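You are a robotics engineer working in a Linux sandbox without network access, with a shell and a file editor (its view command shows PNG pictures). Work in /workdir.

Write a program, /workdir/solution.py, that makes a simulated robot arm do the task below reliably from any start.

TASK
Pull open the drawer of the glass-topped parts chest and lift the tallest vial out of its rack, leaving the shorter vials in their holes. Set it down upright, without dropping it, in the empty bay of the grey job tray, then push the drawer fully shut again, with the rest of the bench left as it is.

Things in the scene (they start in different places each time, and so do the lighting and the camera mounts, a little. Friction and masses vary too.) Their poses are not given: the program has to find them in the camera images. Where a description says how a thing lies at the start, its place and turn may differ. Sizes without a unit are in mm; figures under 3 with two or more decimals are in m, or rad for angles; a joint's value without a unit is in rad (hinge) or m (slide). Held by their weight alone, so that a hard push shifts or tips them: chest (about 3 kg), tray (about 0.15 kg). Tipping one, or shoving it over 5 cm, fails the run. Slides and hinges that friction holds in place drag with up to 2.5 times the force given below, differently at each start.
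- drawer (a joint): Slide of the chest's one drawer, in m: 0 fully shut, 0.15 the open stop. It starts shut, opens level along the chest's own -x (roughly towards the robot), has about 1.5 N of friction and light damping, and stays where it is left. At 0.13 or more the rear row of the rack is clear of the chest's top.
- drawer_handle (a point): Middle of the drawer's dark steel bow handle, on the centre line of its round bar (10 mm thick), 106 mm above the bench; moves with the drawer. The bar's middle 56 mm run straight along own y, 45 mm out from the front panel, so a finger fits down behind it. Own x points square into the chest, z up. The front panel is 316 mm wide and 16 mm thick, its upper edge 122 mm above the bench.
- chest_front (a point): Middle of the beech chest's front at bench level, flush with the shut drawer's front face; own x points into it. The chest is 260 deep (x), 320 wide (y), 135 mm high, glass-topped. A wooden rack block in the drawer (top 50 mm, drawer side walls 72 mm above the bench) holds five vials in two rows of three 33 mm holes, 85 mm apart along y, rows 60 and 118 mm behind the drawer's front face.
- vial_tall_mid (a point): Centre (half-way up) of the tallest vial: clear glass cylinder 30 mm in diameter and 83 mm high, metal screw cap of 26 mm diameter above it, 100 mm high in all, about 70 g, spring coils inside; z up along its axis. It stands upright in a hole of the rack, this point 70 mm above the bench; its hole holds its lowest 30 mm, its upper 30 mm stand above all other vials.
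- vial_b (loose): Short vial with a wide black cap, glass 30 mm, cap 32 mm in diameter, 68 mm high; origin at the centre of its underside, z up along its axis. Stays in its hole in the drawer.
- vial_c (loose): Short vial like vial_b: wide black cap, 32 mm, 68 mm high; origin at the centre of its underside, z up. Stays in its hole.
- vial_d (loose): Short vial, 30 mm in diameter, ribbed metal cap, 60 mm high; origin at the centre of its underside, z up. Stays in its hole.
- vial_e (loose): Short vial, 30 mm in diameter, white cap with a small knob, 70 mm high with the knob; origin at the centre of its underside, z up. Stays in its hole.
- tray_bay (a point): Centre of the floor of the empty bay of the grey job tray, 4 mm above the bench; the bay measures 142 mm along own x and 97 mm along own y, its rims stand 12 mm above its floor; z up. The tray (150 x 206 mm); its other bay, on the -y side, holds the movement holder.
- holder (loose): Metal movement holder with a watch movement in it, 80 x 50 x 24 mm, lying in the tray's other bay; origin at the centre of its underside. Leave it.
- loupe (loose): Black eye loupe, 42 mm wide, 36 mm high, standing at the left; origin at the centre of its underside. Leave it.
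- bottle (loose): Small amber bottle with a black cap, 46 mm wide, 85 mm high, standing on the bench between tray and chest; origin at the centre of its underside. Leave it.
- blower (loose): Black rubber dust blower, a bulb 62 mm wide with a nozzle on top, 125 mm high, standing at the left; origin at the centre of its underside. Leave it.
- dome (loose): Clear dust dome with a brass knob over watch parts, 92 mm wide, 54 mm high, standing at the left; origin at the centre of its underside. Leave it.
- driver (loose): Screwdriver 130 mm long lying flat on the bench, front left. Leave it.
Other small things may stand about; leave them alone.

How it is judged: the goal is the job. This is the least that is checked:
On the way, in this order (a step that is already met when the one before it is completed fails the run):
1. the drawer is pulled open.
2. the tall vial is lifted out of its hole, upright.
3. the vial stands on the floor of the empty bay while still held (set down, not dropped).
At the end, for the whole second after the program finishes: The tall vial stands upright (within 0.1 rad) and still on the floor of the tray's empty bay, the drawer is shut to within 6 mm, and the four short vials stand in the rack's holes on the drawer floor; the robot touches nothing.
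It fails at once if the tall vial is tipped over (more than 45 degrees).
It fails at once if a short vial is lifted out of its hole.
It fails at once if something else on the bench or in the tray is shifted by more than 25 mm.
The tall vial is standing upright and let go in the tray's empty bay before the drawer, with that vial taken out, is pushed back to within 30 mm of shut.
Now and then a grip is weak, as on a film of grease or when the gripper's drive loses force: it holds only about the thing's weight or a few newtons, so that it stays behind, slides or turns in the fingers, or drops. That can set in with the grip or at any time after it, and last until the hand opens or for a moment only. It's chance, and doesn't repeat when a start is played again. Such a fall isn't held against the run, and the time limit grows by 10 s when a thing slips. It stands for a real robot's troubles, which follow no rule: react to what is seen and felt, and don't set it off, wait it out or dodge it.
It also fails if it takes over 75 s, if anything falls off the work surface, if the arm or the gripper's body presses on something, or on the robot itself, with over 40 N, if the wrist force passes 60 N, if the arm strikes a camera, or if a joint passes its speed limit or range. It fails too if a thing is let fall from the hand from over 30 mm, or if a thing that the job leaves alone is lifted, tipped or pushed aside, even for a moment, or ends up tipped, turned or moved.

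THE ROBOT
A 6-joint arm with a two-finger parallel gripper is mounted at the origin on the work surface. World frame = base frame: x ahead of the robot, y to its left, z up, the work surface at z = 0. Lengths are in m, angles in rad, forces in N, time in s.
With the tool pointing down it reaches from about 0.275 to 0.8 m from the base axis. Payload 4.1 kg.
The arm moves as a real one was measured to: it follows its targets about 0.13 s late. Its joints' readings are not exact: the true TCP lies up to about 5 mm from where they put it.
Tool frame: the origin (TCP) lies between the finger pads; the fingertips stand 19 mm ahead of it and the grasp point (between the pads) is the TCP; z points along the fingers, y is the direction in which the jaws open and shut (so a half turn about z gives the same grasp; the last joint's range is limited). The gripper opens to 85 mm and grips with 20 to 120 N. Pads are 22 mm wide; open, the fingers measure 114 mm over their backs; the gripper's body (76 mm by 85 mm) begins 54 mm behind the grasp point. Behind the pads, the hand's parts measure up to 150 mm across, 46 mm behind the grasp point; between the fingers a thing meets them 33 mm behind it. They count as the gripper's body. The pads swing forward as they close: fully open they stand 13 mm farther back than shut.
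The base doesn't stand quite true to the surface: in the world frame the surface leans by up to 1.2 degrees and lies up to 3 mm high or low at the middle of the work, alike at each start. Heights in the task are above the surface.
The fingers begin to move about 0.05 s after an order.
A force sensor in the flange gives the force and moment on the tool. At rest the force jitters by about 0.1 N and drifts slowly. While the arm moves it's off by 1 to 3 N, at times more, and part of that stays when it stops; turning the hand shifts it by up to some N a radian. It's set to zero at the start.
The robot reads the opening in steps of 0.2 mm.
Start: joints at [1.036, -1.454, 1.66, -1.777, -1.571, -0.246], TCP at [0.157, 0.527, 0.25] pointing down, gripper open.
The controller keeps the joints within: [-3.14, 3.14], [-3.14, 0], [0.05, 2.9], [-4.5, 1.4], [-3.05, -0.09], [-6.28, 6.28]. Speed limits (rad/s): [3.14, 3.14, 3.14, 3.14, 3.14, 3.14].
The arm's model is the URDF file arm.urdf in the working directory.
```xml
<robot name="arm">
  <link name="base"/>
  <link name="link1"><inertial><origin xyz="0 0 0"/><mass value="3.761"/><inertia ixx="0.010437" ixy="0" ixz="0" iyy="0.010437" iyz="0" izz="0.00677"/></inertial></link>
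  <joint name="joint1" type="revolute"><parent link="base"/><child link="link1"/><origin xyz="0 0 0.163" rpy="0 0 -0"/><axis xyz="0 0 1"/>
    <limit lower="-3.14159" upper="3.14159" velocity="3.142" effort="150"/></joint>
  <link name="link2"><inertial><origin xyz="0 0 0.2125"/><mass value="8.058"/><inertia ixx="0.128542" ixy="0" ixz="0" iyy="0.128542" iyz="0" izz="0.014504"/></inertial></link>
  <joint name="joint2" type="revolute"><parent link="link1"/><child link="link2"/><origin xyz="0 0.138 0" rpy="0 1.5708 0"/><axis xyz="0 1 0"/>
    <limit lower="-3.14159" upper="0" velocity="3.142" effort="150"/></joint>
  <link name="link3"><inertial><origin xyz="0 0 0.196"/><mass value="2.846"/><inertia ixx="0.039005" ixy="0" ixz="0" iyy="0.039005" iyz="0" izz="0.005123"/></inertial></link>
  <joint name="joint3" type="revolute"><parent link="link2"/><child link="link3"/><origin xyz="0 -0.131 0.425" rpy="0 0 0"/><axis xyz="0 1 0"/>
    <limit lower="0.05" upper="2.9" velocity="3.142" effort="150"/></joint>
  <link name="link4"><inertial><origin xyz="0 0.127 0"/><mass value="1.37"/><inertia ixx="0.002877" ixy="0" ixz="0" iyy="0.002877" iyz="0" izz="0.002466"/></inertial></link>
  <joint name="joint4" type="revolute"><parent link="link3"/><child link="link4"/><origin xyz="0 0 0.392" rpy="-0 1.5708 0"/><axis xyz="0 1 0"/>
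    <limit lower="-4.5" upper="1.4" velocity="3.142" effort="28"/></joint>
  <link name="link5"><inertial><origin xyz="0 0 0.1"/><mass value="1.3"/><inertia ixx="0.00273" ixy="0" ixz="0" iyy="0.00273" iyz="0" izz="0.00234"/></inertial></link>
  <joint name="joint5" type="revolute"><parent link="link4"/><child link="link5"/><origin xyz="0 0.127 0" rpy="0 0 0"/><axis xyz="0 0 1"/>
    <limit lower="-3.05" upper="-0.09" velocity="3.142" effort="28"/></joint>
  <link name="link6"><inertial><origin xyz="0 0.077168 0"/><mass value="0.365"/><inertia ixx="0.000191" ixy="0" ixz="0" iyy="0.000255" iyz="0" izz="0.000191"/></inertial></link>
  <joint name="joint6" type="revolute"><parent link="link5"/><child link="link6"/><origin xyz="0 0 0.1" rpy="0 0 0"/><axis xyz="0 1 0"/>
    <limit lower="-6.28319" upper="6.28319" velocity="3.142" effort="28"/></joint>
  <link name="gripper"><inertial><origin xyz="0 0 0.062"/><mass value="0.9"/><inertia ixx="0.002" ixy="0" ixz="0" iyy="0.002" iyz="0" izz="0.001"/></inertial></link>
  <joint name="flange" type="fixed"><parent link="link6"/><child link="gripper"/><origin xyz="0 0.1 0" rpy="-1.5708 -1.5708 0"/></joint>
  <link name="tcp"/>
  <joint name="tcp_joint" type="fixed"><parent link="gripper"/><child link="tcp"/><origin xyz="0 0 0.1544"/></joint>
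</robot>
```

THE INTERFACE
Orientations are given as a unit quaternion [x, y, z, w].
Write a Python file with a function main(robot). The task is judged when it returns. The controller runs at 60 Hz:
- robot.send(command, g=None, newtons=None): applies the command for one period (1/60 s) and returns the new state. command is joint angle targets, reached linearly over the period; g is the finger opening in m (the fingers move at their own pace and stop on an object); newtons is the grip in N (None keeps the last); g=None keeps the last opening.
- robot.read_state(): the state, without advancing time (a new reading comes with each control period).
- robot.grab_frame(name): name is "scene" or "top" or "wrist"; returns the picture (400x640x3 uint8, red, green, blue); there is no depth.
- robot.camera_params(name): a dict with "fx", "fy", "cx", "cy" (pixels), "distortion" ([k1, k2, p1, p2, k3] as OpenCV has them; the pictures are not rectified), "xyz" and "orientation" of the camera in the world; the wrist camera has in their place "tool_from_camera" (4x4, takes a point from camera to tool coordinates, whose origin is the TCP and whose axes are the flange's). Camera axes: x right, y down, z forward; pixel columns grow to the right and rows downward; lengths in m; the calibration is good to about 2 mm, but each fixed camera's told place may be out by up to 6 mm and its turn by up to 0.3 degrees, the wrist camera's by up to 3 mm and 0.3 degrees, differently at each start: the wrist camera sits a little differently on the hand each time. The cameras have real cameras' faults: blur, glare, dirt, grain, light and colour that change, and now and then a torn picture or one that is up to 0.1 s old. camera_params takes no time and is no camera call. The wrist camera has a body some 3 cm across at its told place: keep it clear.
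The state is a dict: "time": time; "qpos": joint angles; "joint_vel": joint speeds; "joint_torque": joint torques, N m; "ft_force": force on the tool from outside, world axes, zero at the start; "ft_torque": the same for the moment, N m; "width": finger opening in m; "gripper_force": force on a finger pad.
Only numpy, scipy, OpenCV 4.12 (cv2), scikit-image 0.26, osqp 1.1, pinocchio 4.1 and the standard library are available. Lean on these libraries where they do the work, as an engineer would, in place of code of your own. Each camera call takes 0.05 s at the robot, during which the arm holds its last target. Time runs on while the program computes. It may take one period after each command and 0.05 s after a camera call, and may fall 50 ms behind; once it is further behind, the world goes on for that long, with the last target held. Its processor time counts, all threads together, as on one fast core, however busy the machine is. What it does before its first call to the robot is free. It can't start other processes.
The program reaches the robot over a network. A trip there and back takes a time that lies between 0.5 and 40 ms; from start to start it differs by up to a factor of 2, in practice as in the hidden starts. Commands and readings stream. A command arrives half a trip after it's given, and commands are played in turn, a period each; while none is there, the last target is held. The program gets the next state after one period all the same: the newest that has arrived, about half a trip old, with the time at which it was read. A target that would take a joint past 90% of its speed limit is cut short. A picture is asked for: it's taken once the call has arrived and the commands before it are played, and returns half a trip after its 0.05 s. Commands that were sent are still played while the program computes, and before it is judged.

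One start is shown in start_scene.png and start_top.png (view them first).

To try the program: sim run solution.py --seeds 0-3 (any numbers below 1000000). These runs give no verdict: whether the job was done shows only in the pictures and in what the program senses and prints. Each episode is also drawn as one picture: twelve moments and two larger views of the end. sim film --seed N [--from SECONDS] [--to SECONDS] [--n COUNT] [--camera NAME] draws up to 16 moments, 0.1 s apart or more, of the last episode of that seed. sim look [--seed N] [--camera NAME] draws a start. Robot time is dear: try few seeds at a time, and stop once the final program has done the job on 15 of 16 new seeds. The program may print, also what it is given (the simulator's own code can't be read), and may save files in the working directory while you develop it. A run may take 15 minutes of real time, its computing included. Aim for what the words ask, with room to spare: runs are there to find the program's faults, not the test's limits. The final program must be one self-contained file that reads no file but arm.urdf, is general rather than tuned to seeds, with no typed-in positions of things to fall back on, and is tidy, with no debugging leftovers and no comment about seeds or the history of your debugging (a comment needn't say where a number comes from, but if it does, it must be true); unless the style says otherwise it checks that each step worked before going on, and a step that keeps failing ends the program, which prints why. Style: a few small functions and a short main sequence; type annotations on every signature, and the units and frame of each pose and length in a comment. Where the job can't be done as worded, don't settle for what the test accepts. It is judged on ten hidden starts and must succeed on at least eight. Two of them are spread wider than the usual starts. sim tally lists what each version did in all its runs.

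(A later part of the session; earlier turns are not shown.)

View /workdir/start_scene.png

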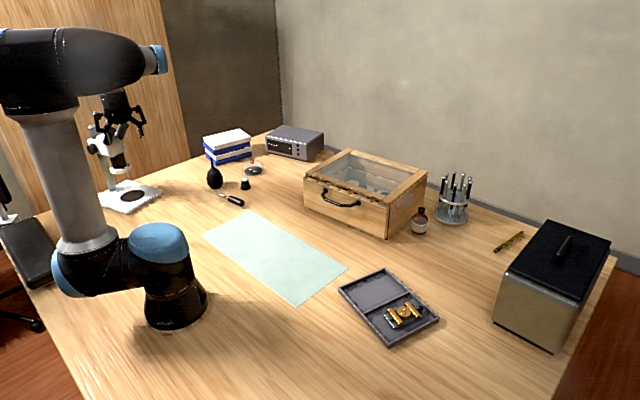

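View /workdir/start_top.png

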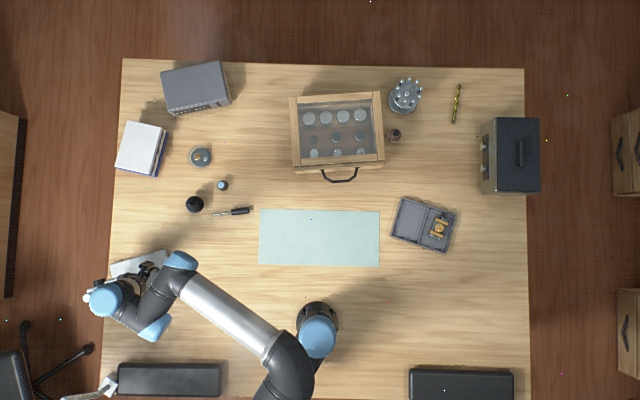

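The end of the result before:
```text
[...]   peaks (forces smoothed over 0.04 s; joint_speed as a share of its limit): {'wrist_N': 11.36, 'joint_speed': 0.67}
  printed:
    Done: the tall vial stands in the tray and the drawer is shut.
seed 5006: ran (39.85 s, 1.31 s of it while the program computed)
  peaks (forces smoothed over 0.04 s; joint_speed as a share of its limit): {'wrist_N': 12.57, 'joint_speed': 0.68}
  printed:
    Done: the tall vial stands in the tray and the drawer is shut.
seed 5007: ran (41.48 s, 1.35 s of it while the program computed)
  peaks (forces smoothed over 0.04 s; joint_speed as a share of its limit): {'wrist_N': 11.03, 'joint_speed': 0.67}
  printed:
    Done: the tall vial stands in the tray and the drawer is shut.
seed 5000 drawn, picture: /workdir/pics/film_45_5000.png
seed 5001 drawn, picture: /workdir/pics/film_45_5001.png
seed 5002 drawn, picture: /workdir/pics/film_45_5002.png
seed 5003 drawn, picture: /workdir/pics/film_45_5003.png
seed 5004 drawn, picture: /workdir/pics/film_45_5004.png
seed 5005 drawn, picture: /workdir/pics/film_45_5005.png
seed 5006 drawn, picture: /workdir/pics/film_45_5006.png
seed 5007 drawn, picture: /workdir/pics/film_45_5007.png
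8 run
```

```bash
cd /workdir; sim run solution.py --seeds 5008-5015 | grep -v "printed:\|drawn"; python3 -c "
import cv2,numpy as np,glob
for n,r in(('m.png',range(5000,5008)),('m2.png',range(5008,5016))):
    I=[]
    for s in r:
        f=cv2.imread(glob.glob(f'pics/film_*_{s}.png')[-1])
        a=[cv2.resize(x,(480,250),interpolation=cv2.INTER_CUBIC) for x in (f[70:205,40:300],f[520:655,940:1200])]+[cv2.resize(f[675:1125,:600],(333,250),interpolation=cv2.INTER_AREA),cv2.resize(f[780:1010,700:1120],(456,250))]
        I.append(np.hstack(a))
    cv2.imwrite(n,np.vstack(I))"
```

View /workdir/m.png

View /workdir/m2.png

```text
seed 5008: ran (44.63 s, 1.43 s of it while the program computed)
  peaks (forces smoothed over 0.04 s; joint_speed as a share of its limit): {'wrist_N': 10.95, 'joint_speed': 0.7}
    Done: the tall vial stands in the tray and the drawer is shut.
seed 5009: ran (40.64 s, 1.46 s of it while the program computed)
  peaks (forces smoothed over 0.04 s; joint_speed as a share of its limit): {'wrist_N': 10.53, 'joint_speed': 0.67}
    Done: the tall vial stands in the tray and the drawer is shut.
seed 5010: ran (42.31 s, 1.47 s of it while the program computed)
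  peaks (forces smoothed over 0.04 s; joint_speed as a share of its limit): {'wrist_N': 8.5, 'joint_speed': 0.68}
    Done: the tall vial stands in the tray and the drawer is shut.
seed 5011: ran (39.61 s, 1.43 s of it while the program computed)
  peaks (forces smoothed over 0.04 s; joint_speed as a share of its limit): {'wrist_N': 12.09, 'joint_speed': 0.67}
    Done: the tall vial stands in the tray and the drawer is shut.
seed 5012: ran (39.41 s, 1.39 s of it while the program computed)
  peaks (forces smoothed over 0.04 s; joint_speed as a share of its limit): {'wrist_N': 11.6, 'joint_speed': 0.74}
    Done: the tall vial stands in the tray and the drawer is shut.
seed 5013: ran (57.22 s, 1.41 s of it while the program computed)
  peaks (forces smoothed over 0.04 s; joint_speed as a share of its limit): {'wrist_N': 13.13, 'joint_speed': 0.71}
    Slip: the grip is weak.
    Slip: the grip is weak.
    Done: the tall vial stands in the tray and the drawer is shut.
seed 5014: ran (42.86 s, 1.38 s of it while the program computed)
  peaks (forces smoothed over 0.04 s; joint_speed as a share of its limit): {'wrist_N': 11.45, 'joint_speed': 0.67}
    Done: the tall vial stands in the tray and the drawer is shut.
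seed 5015: ran (40.21 s, 1.33 s of it while the program computed)
  peaks (forces smoothed over 0.04 s; joint_speed as a share of its limit): {'wrist_N': 11.46, 'joint_speed': 0.69}
    Done: the tall vial stands in the tray and the drawer is shut.
8 run
```

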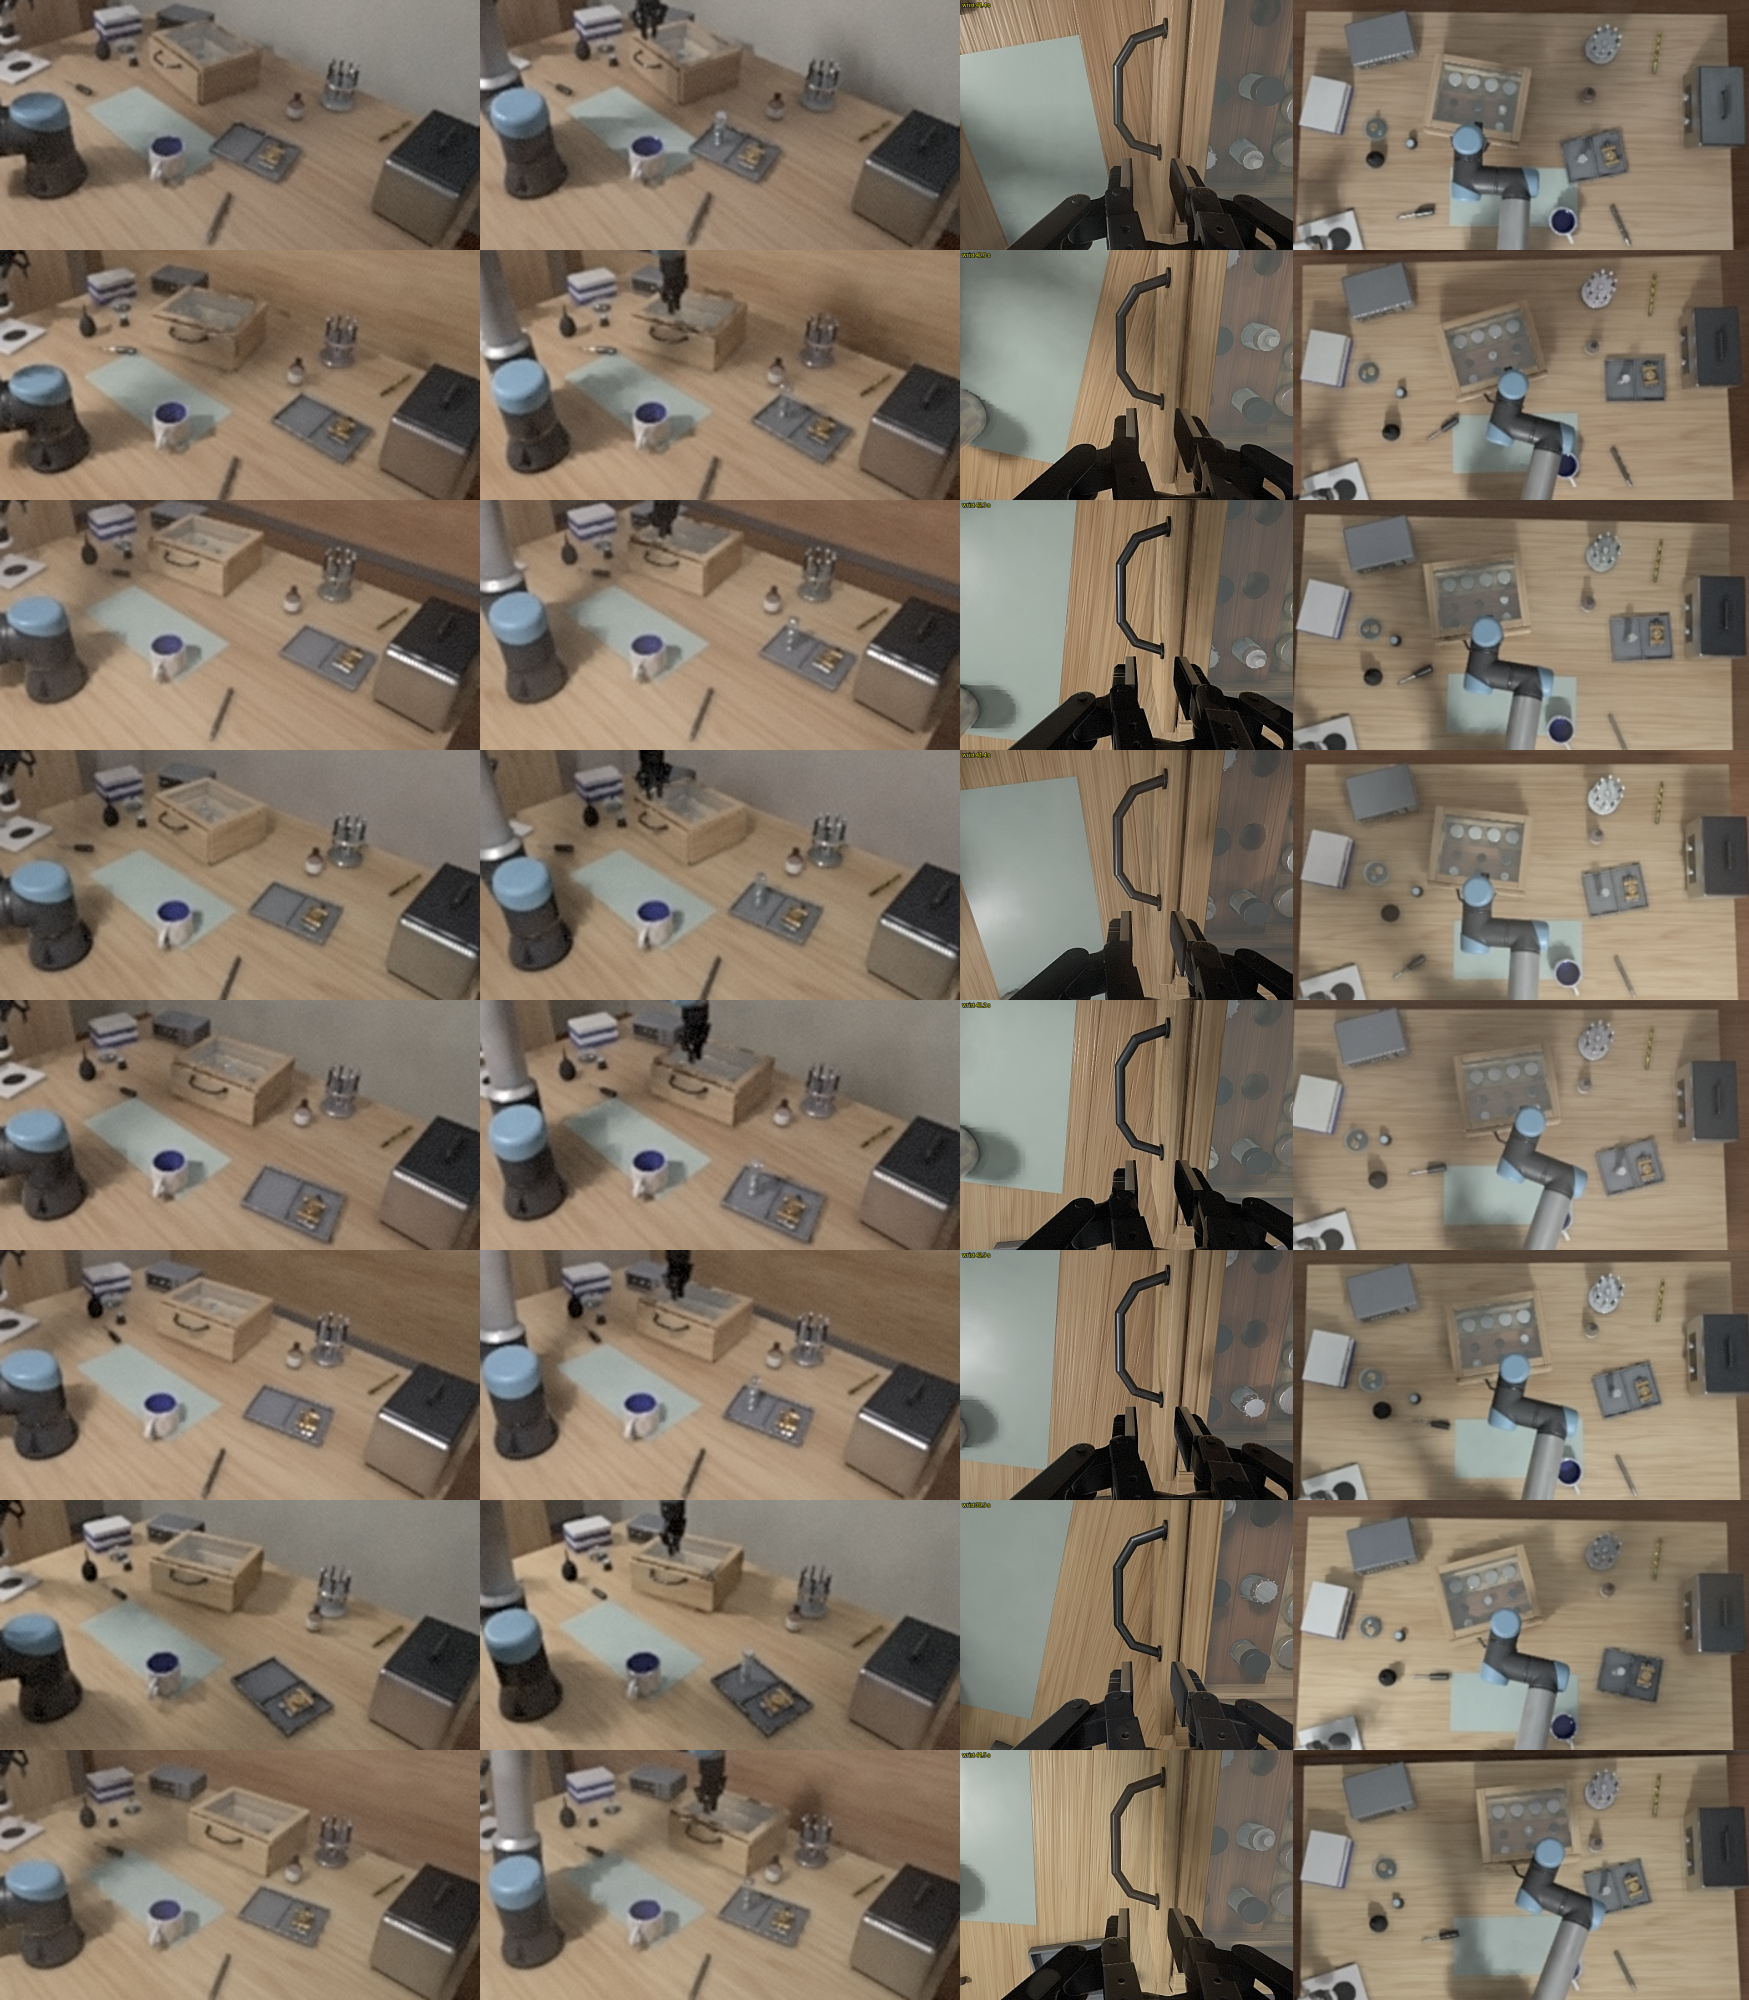

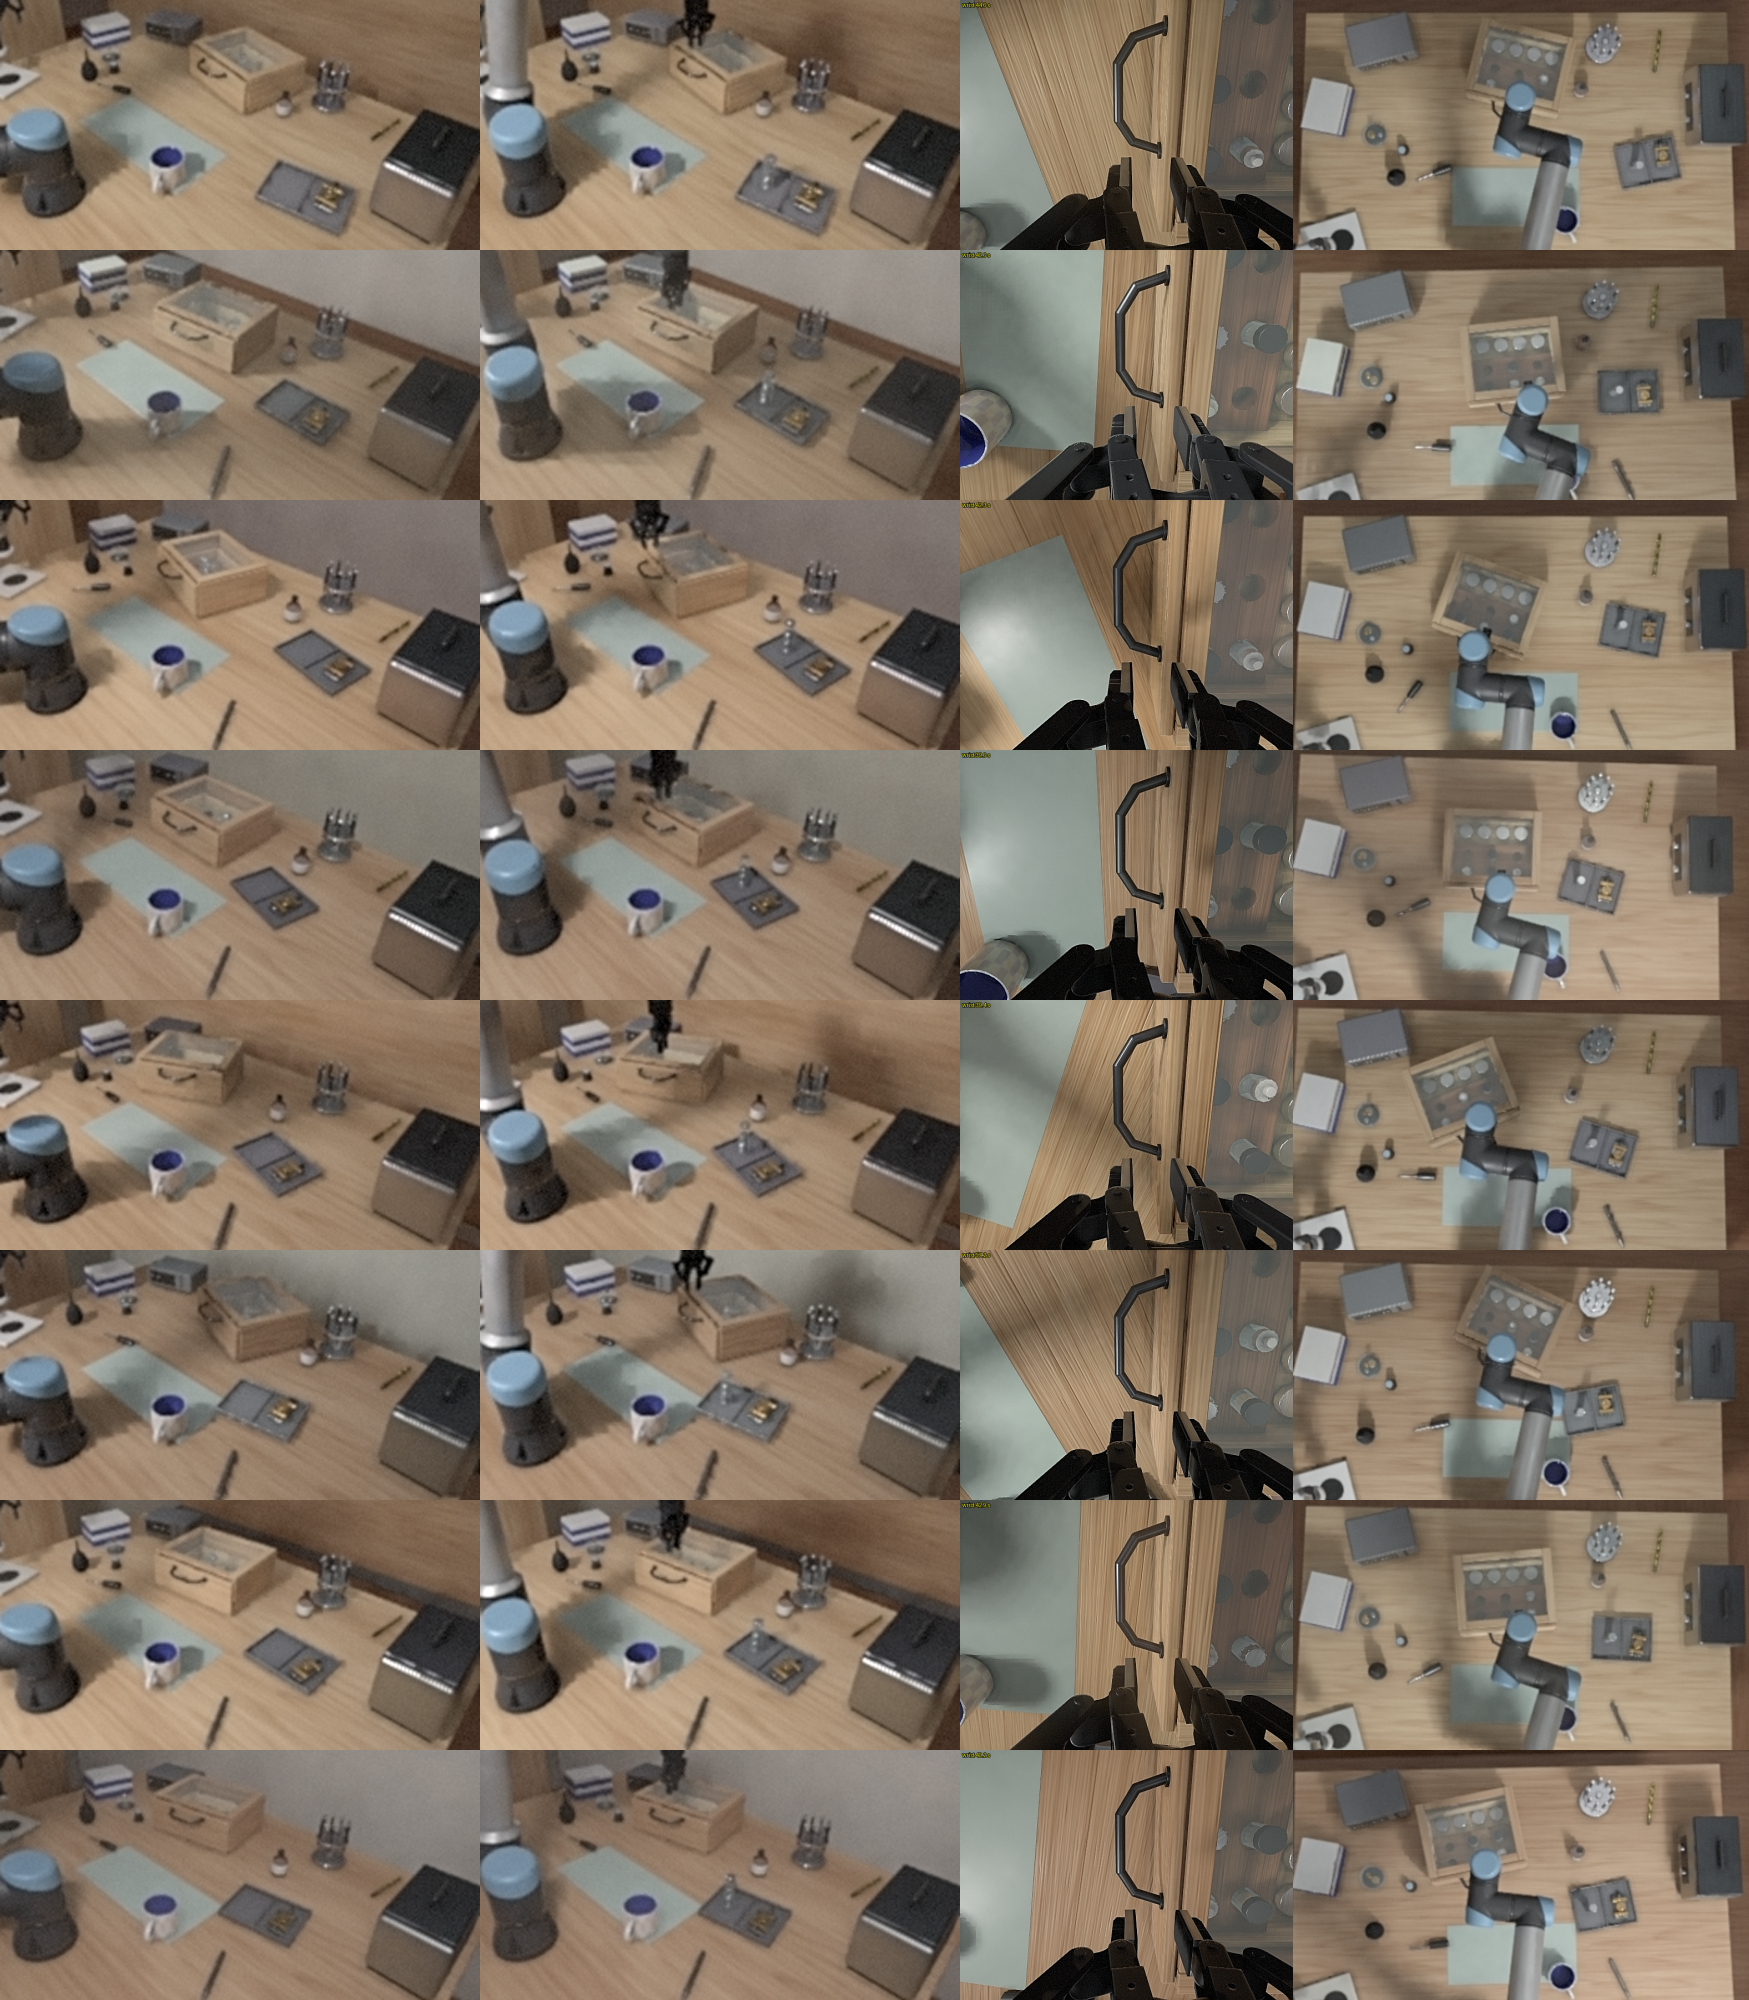

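```bash
cd /workdir; a=$(sim film --seed 5013 --from 19.6 --to 22.4 --n 8 --camera wrist | grep -o '/workdir.*png'); b=$(sim film --seed 5013 --from 27.6 --to 30.4 --n 8 --camera wrist| grep -o '/workdir.*png'); python3 -c "
import cv2,numpy as np
cv2.imwrite('m.png',np.vstack([cv2.imread('$a'),cv2.imread('$b')]))"; sim tally | tail -8
```

View /workdir/m.png

```text
version 16, dev/run.py: 1 runs, on seeds 47; peak wrist force 12 N, highest fall 0 mm, largest shift of a thing to be left alone 0 mm
version 17, dev/run.py: 1 runs, on seeds 24; peak wrist force 11 N, highest fall 38 mm, largest shift of a thing to be left alone 0 mm
version 18, dev/run.py: 1 runs, on seeds 25; peak wrist force 19 N, highest fall 13 mm, largest shift of a thing to be left alone 0 mm
version 19, dev/run.py: 1 runs, on seeds 26; peak wrist force 6 N, highest fall 112 mm, largest shift of a thing to be left alone 5 mm
version 20, dev/run.py: 1 runs, on seeds 27; peak wrist force 6 N, highest fall 125 mm, largest shift of a thing to be left alone 14 mm
version 21, dev/run.py: 1 runs, on seeds 29; peak wrist force 10 N, highest fall 35 mm, largest shift of a thing to be left alone 0 mm
version 22, dev/p3.py: 14 runs, on seeds 0,9,11,20,27,37,45,118,136,138-139,150,154,168; peak wrist force 0 N, highest fall 0 mm, largest shift of a thing to be left alone 0 mm
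version 23, solution.py as it stands: 16 runs, on seeds 5000-5015; peak wrist force 15 N, highest fall 0 mm, largest shift of a thing to be left alone 0 mm
```

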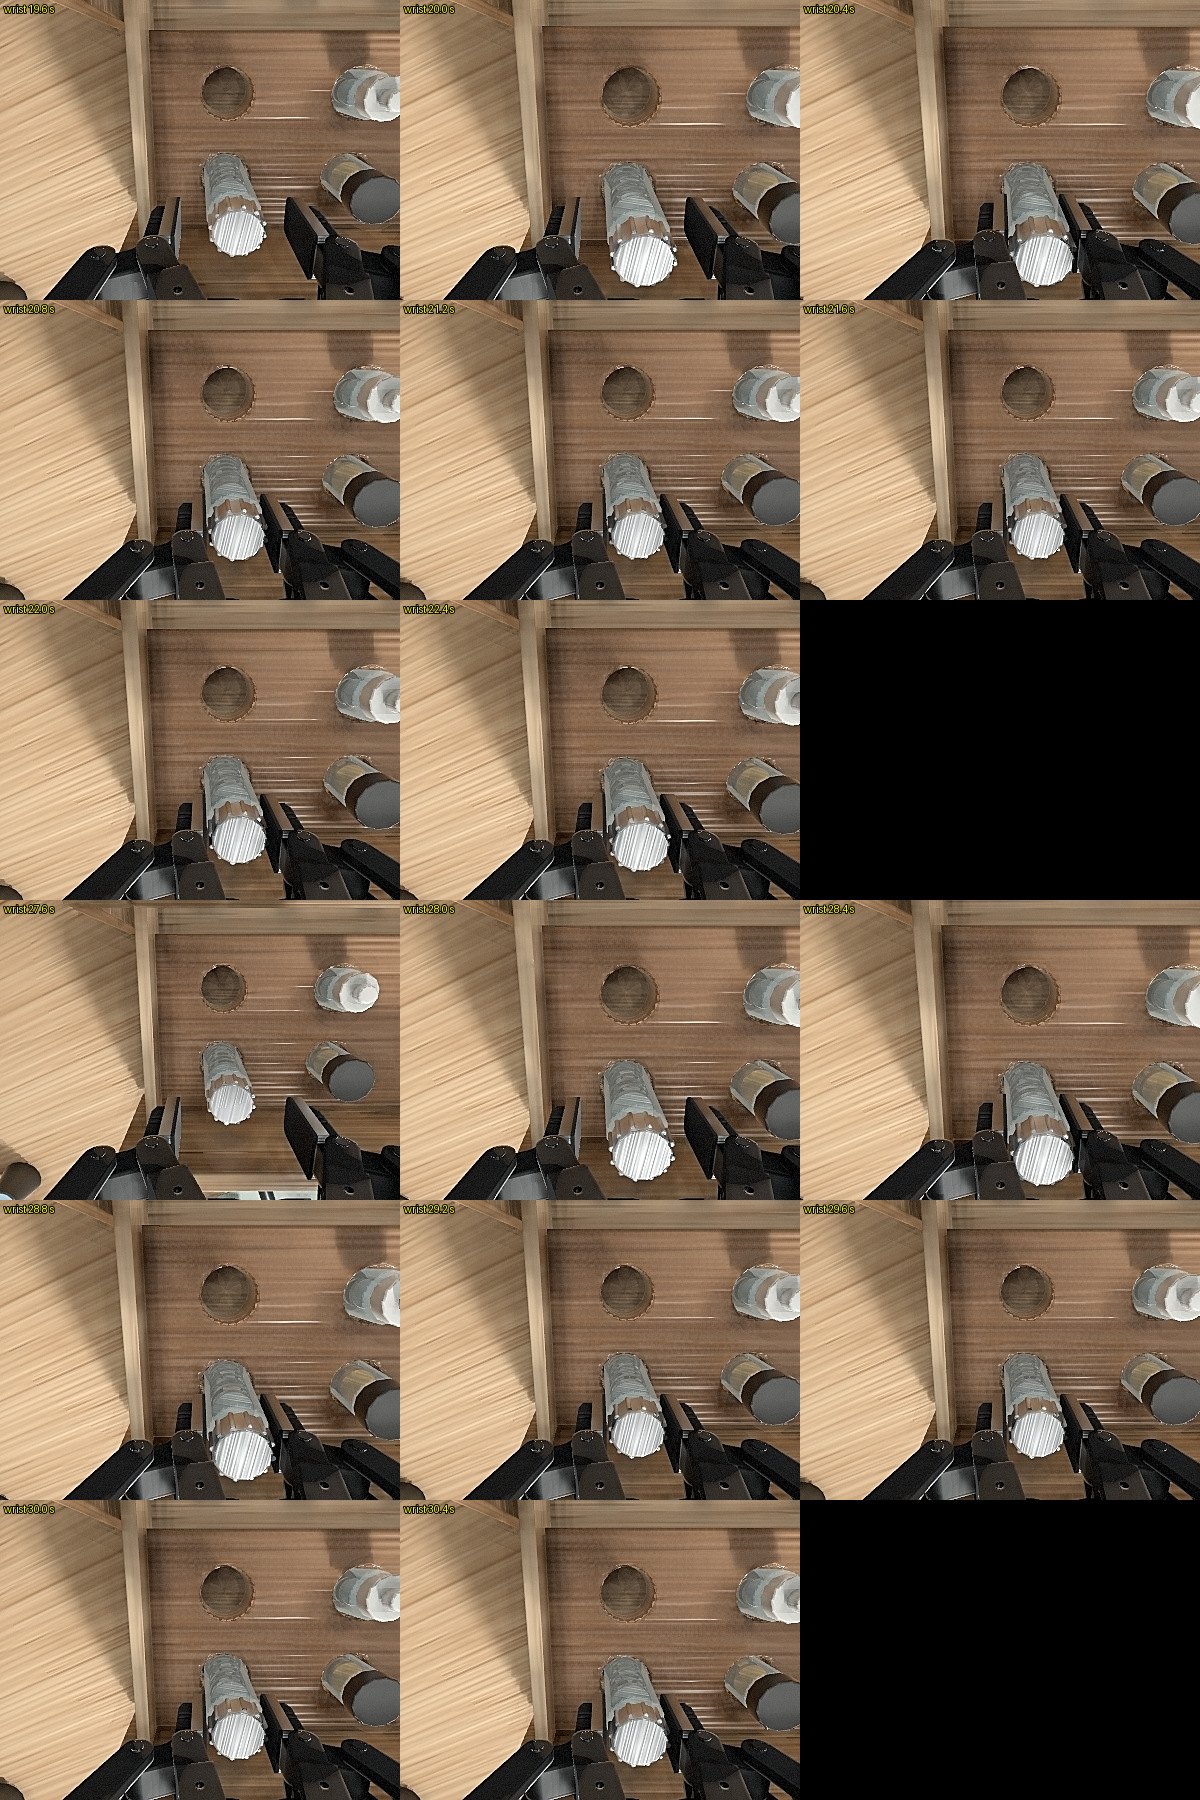

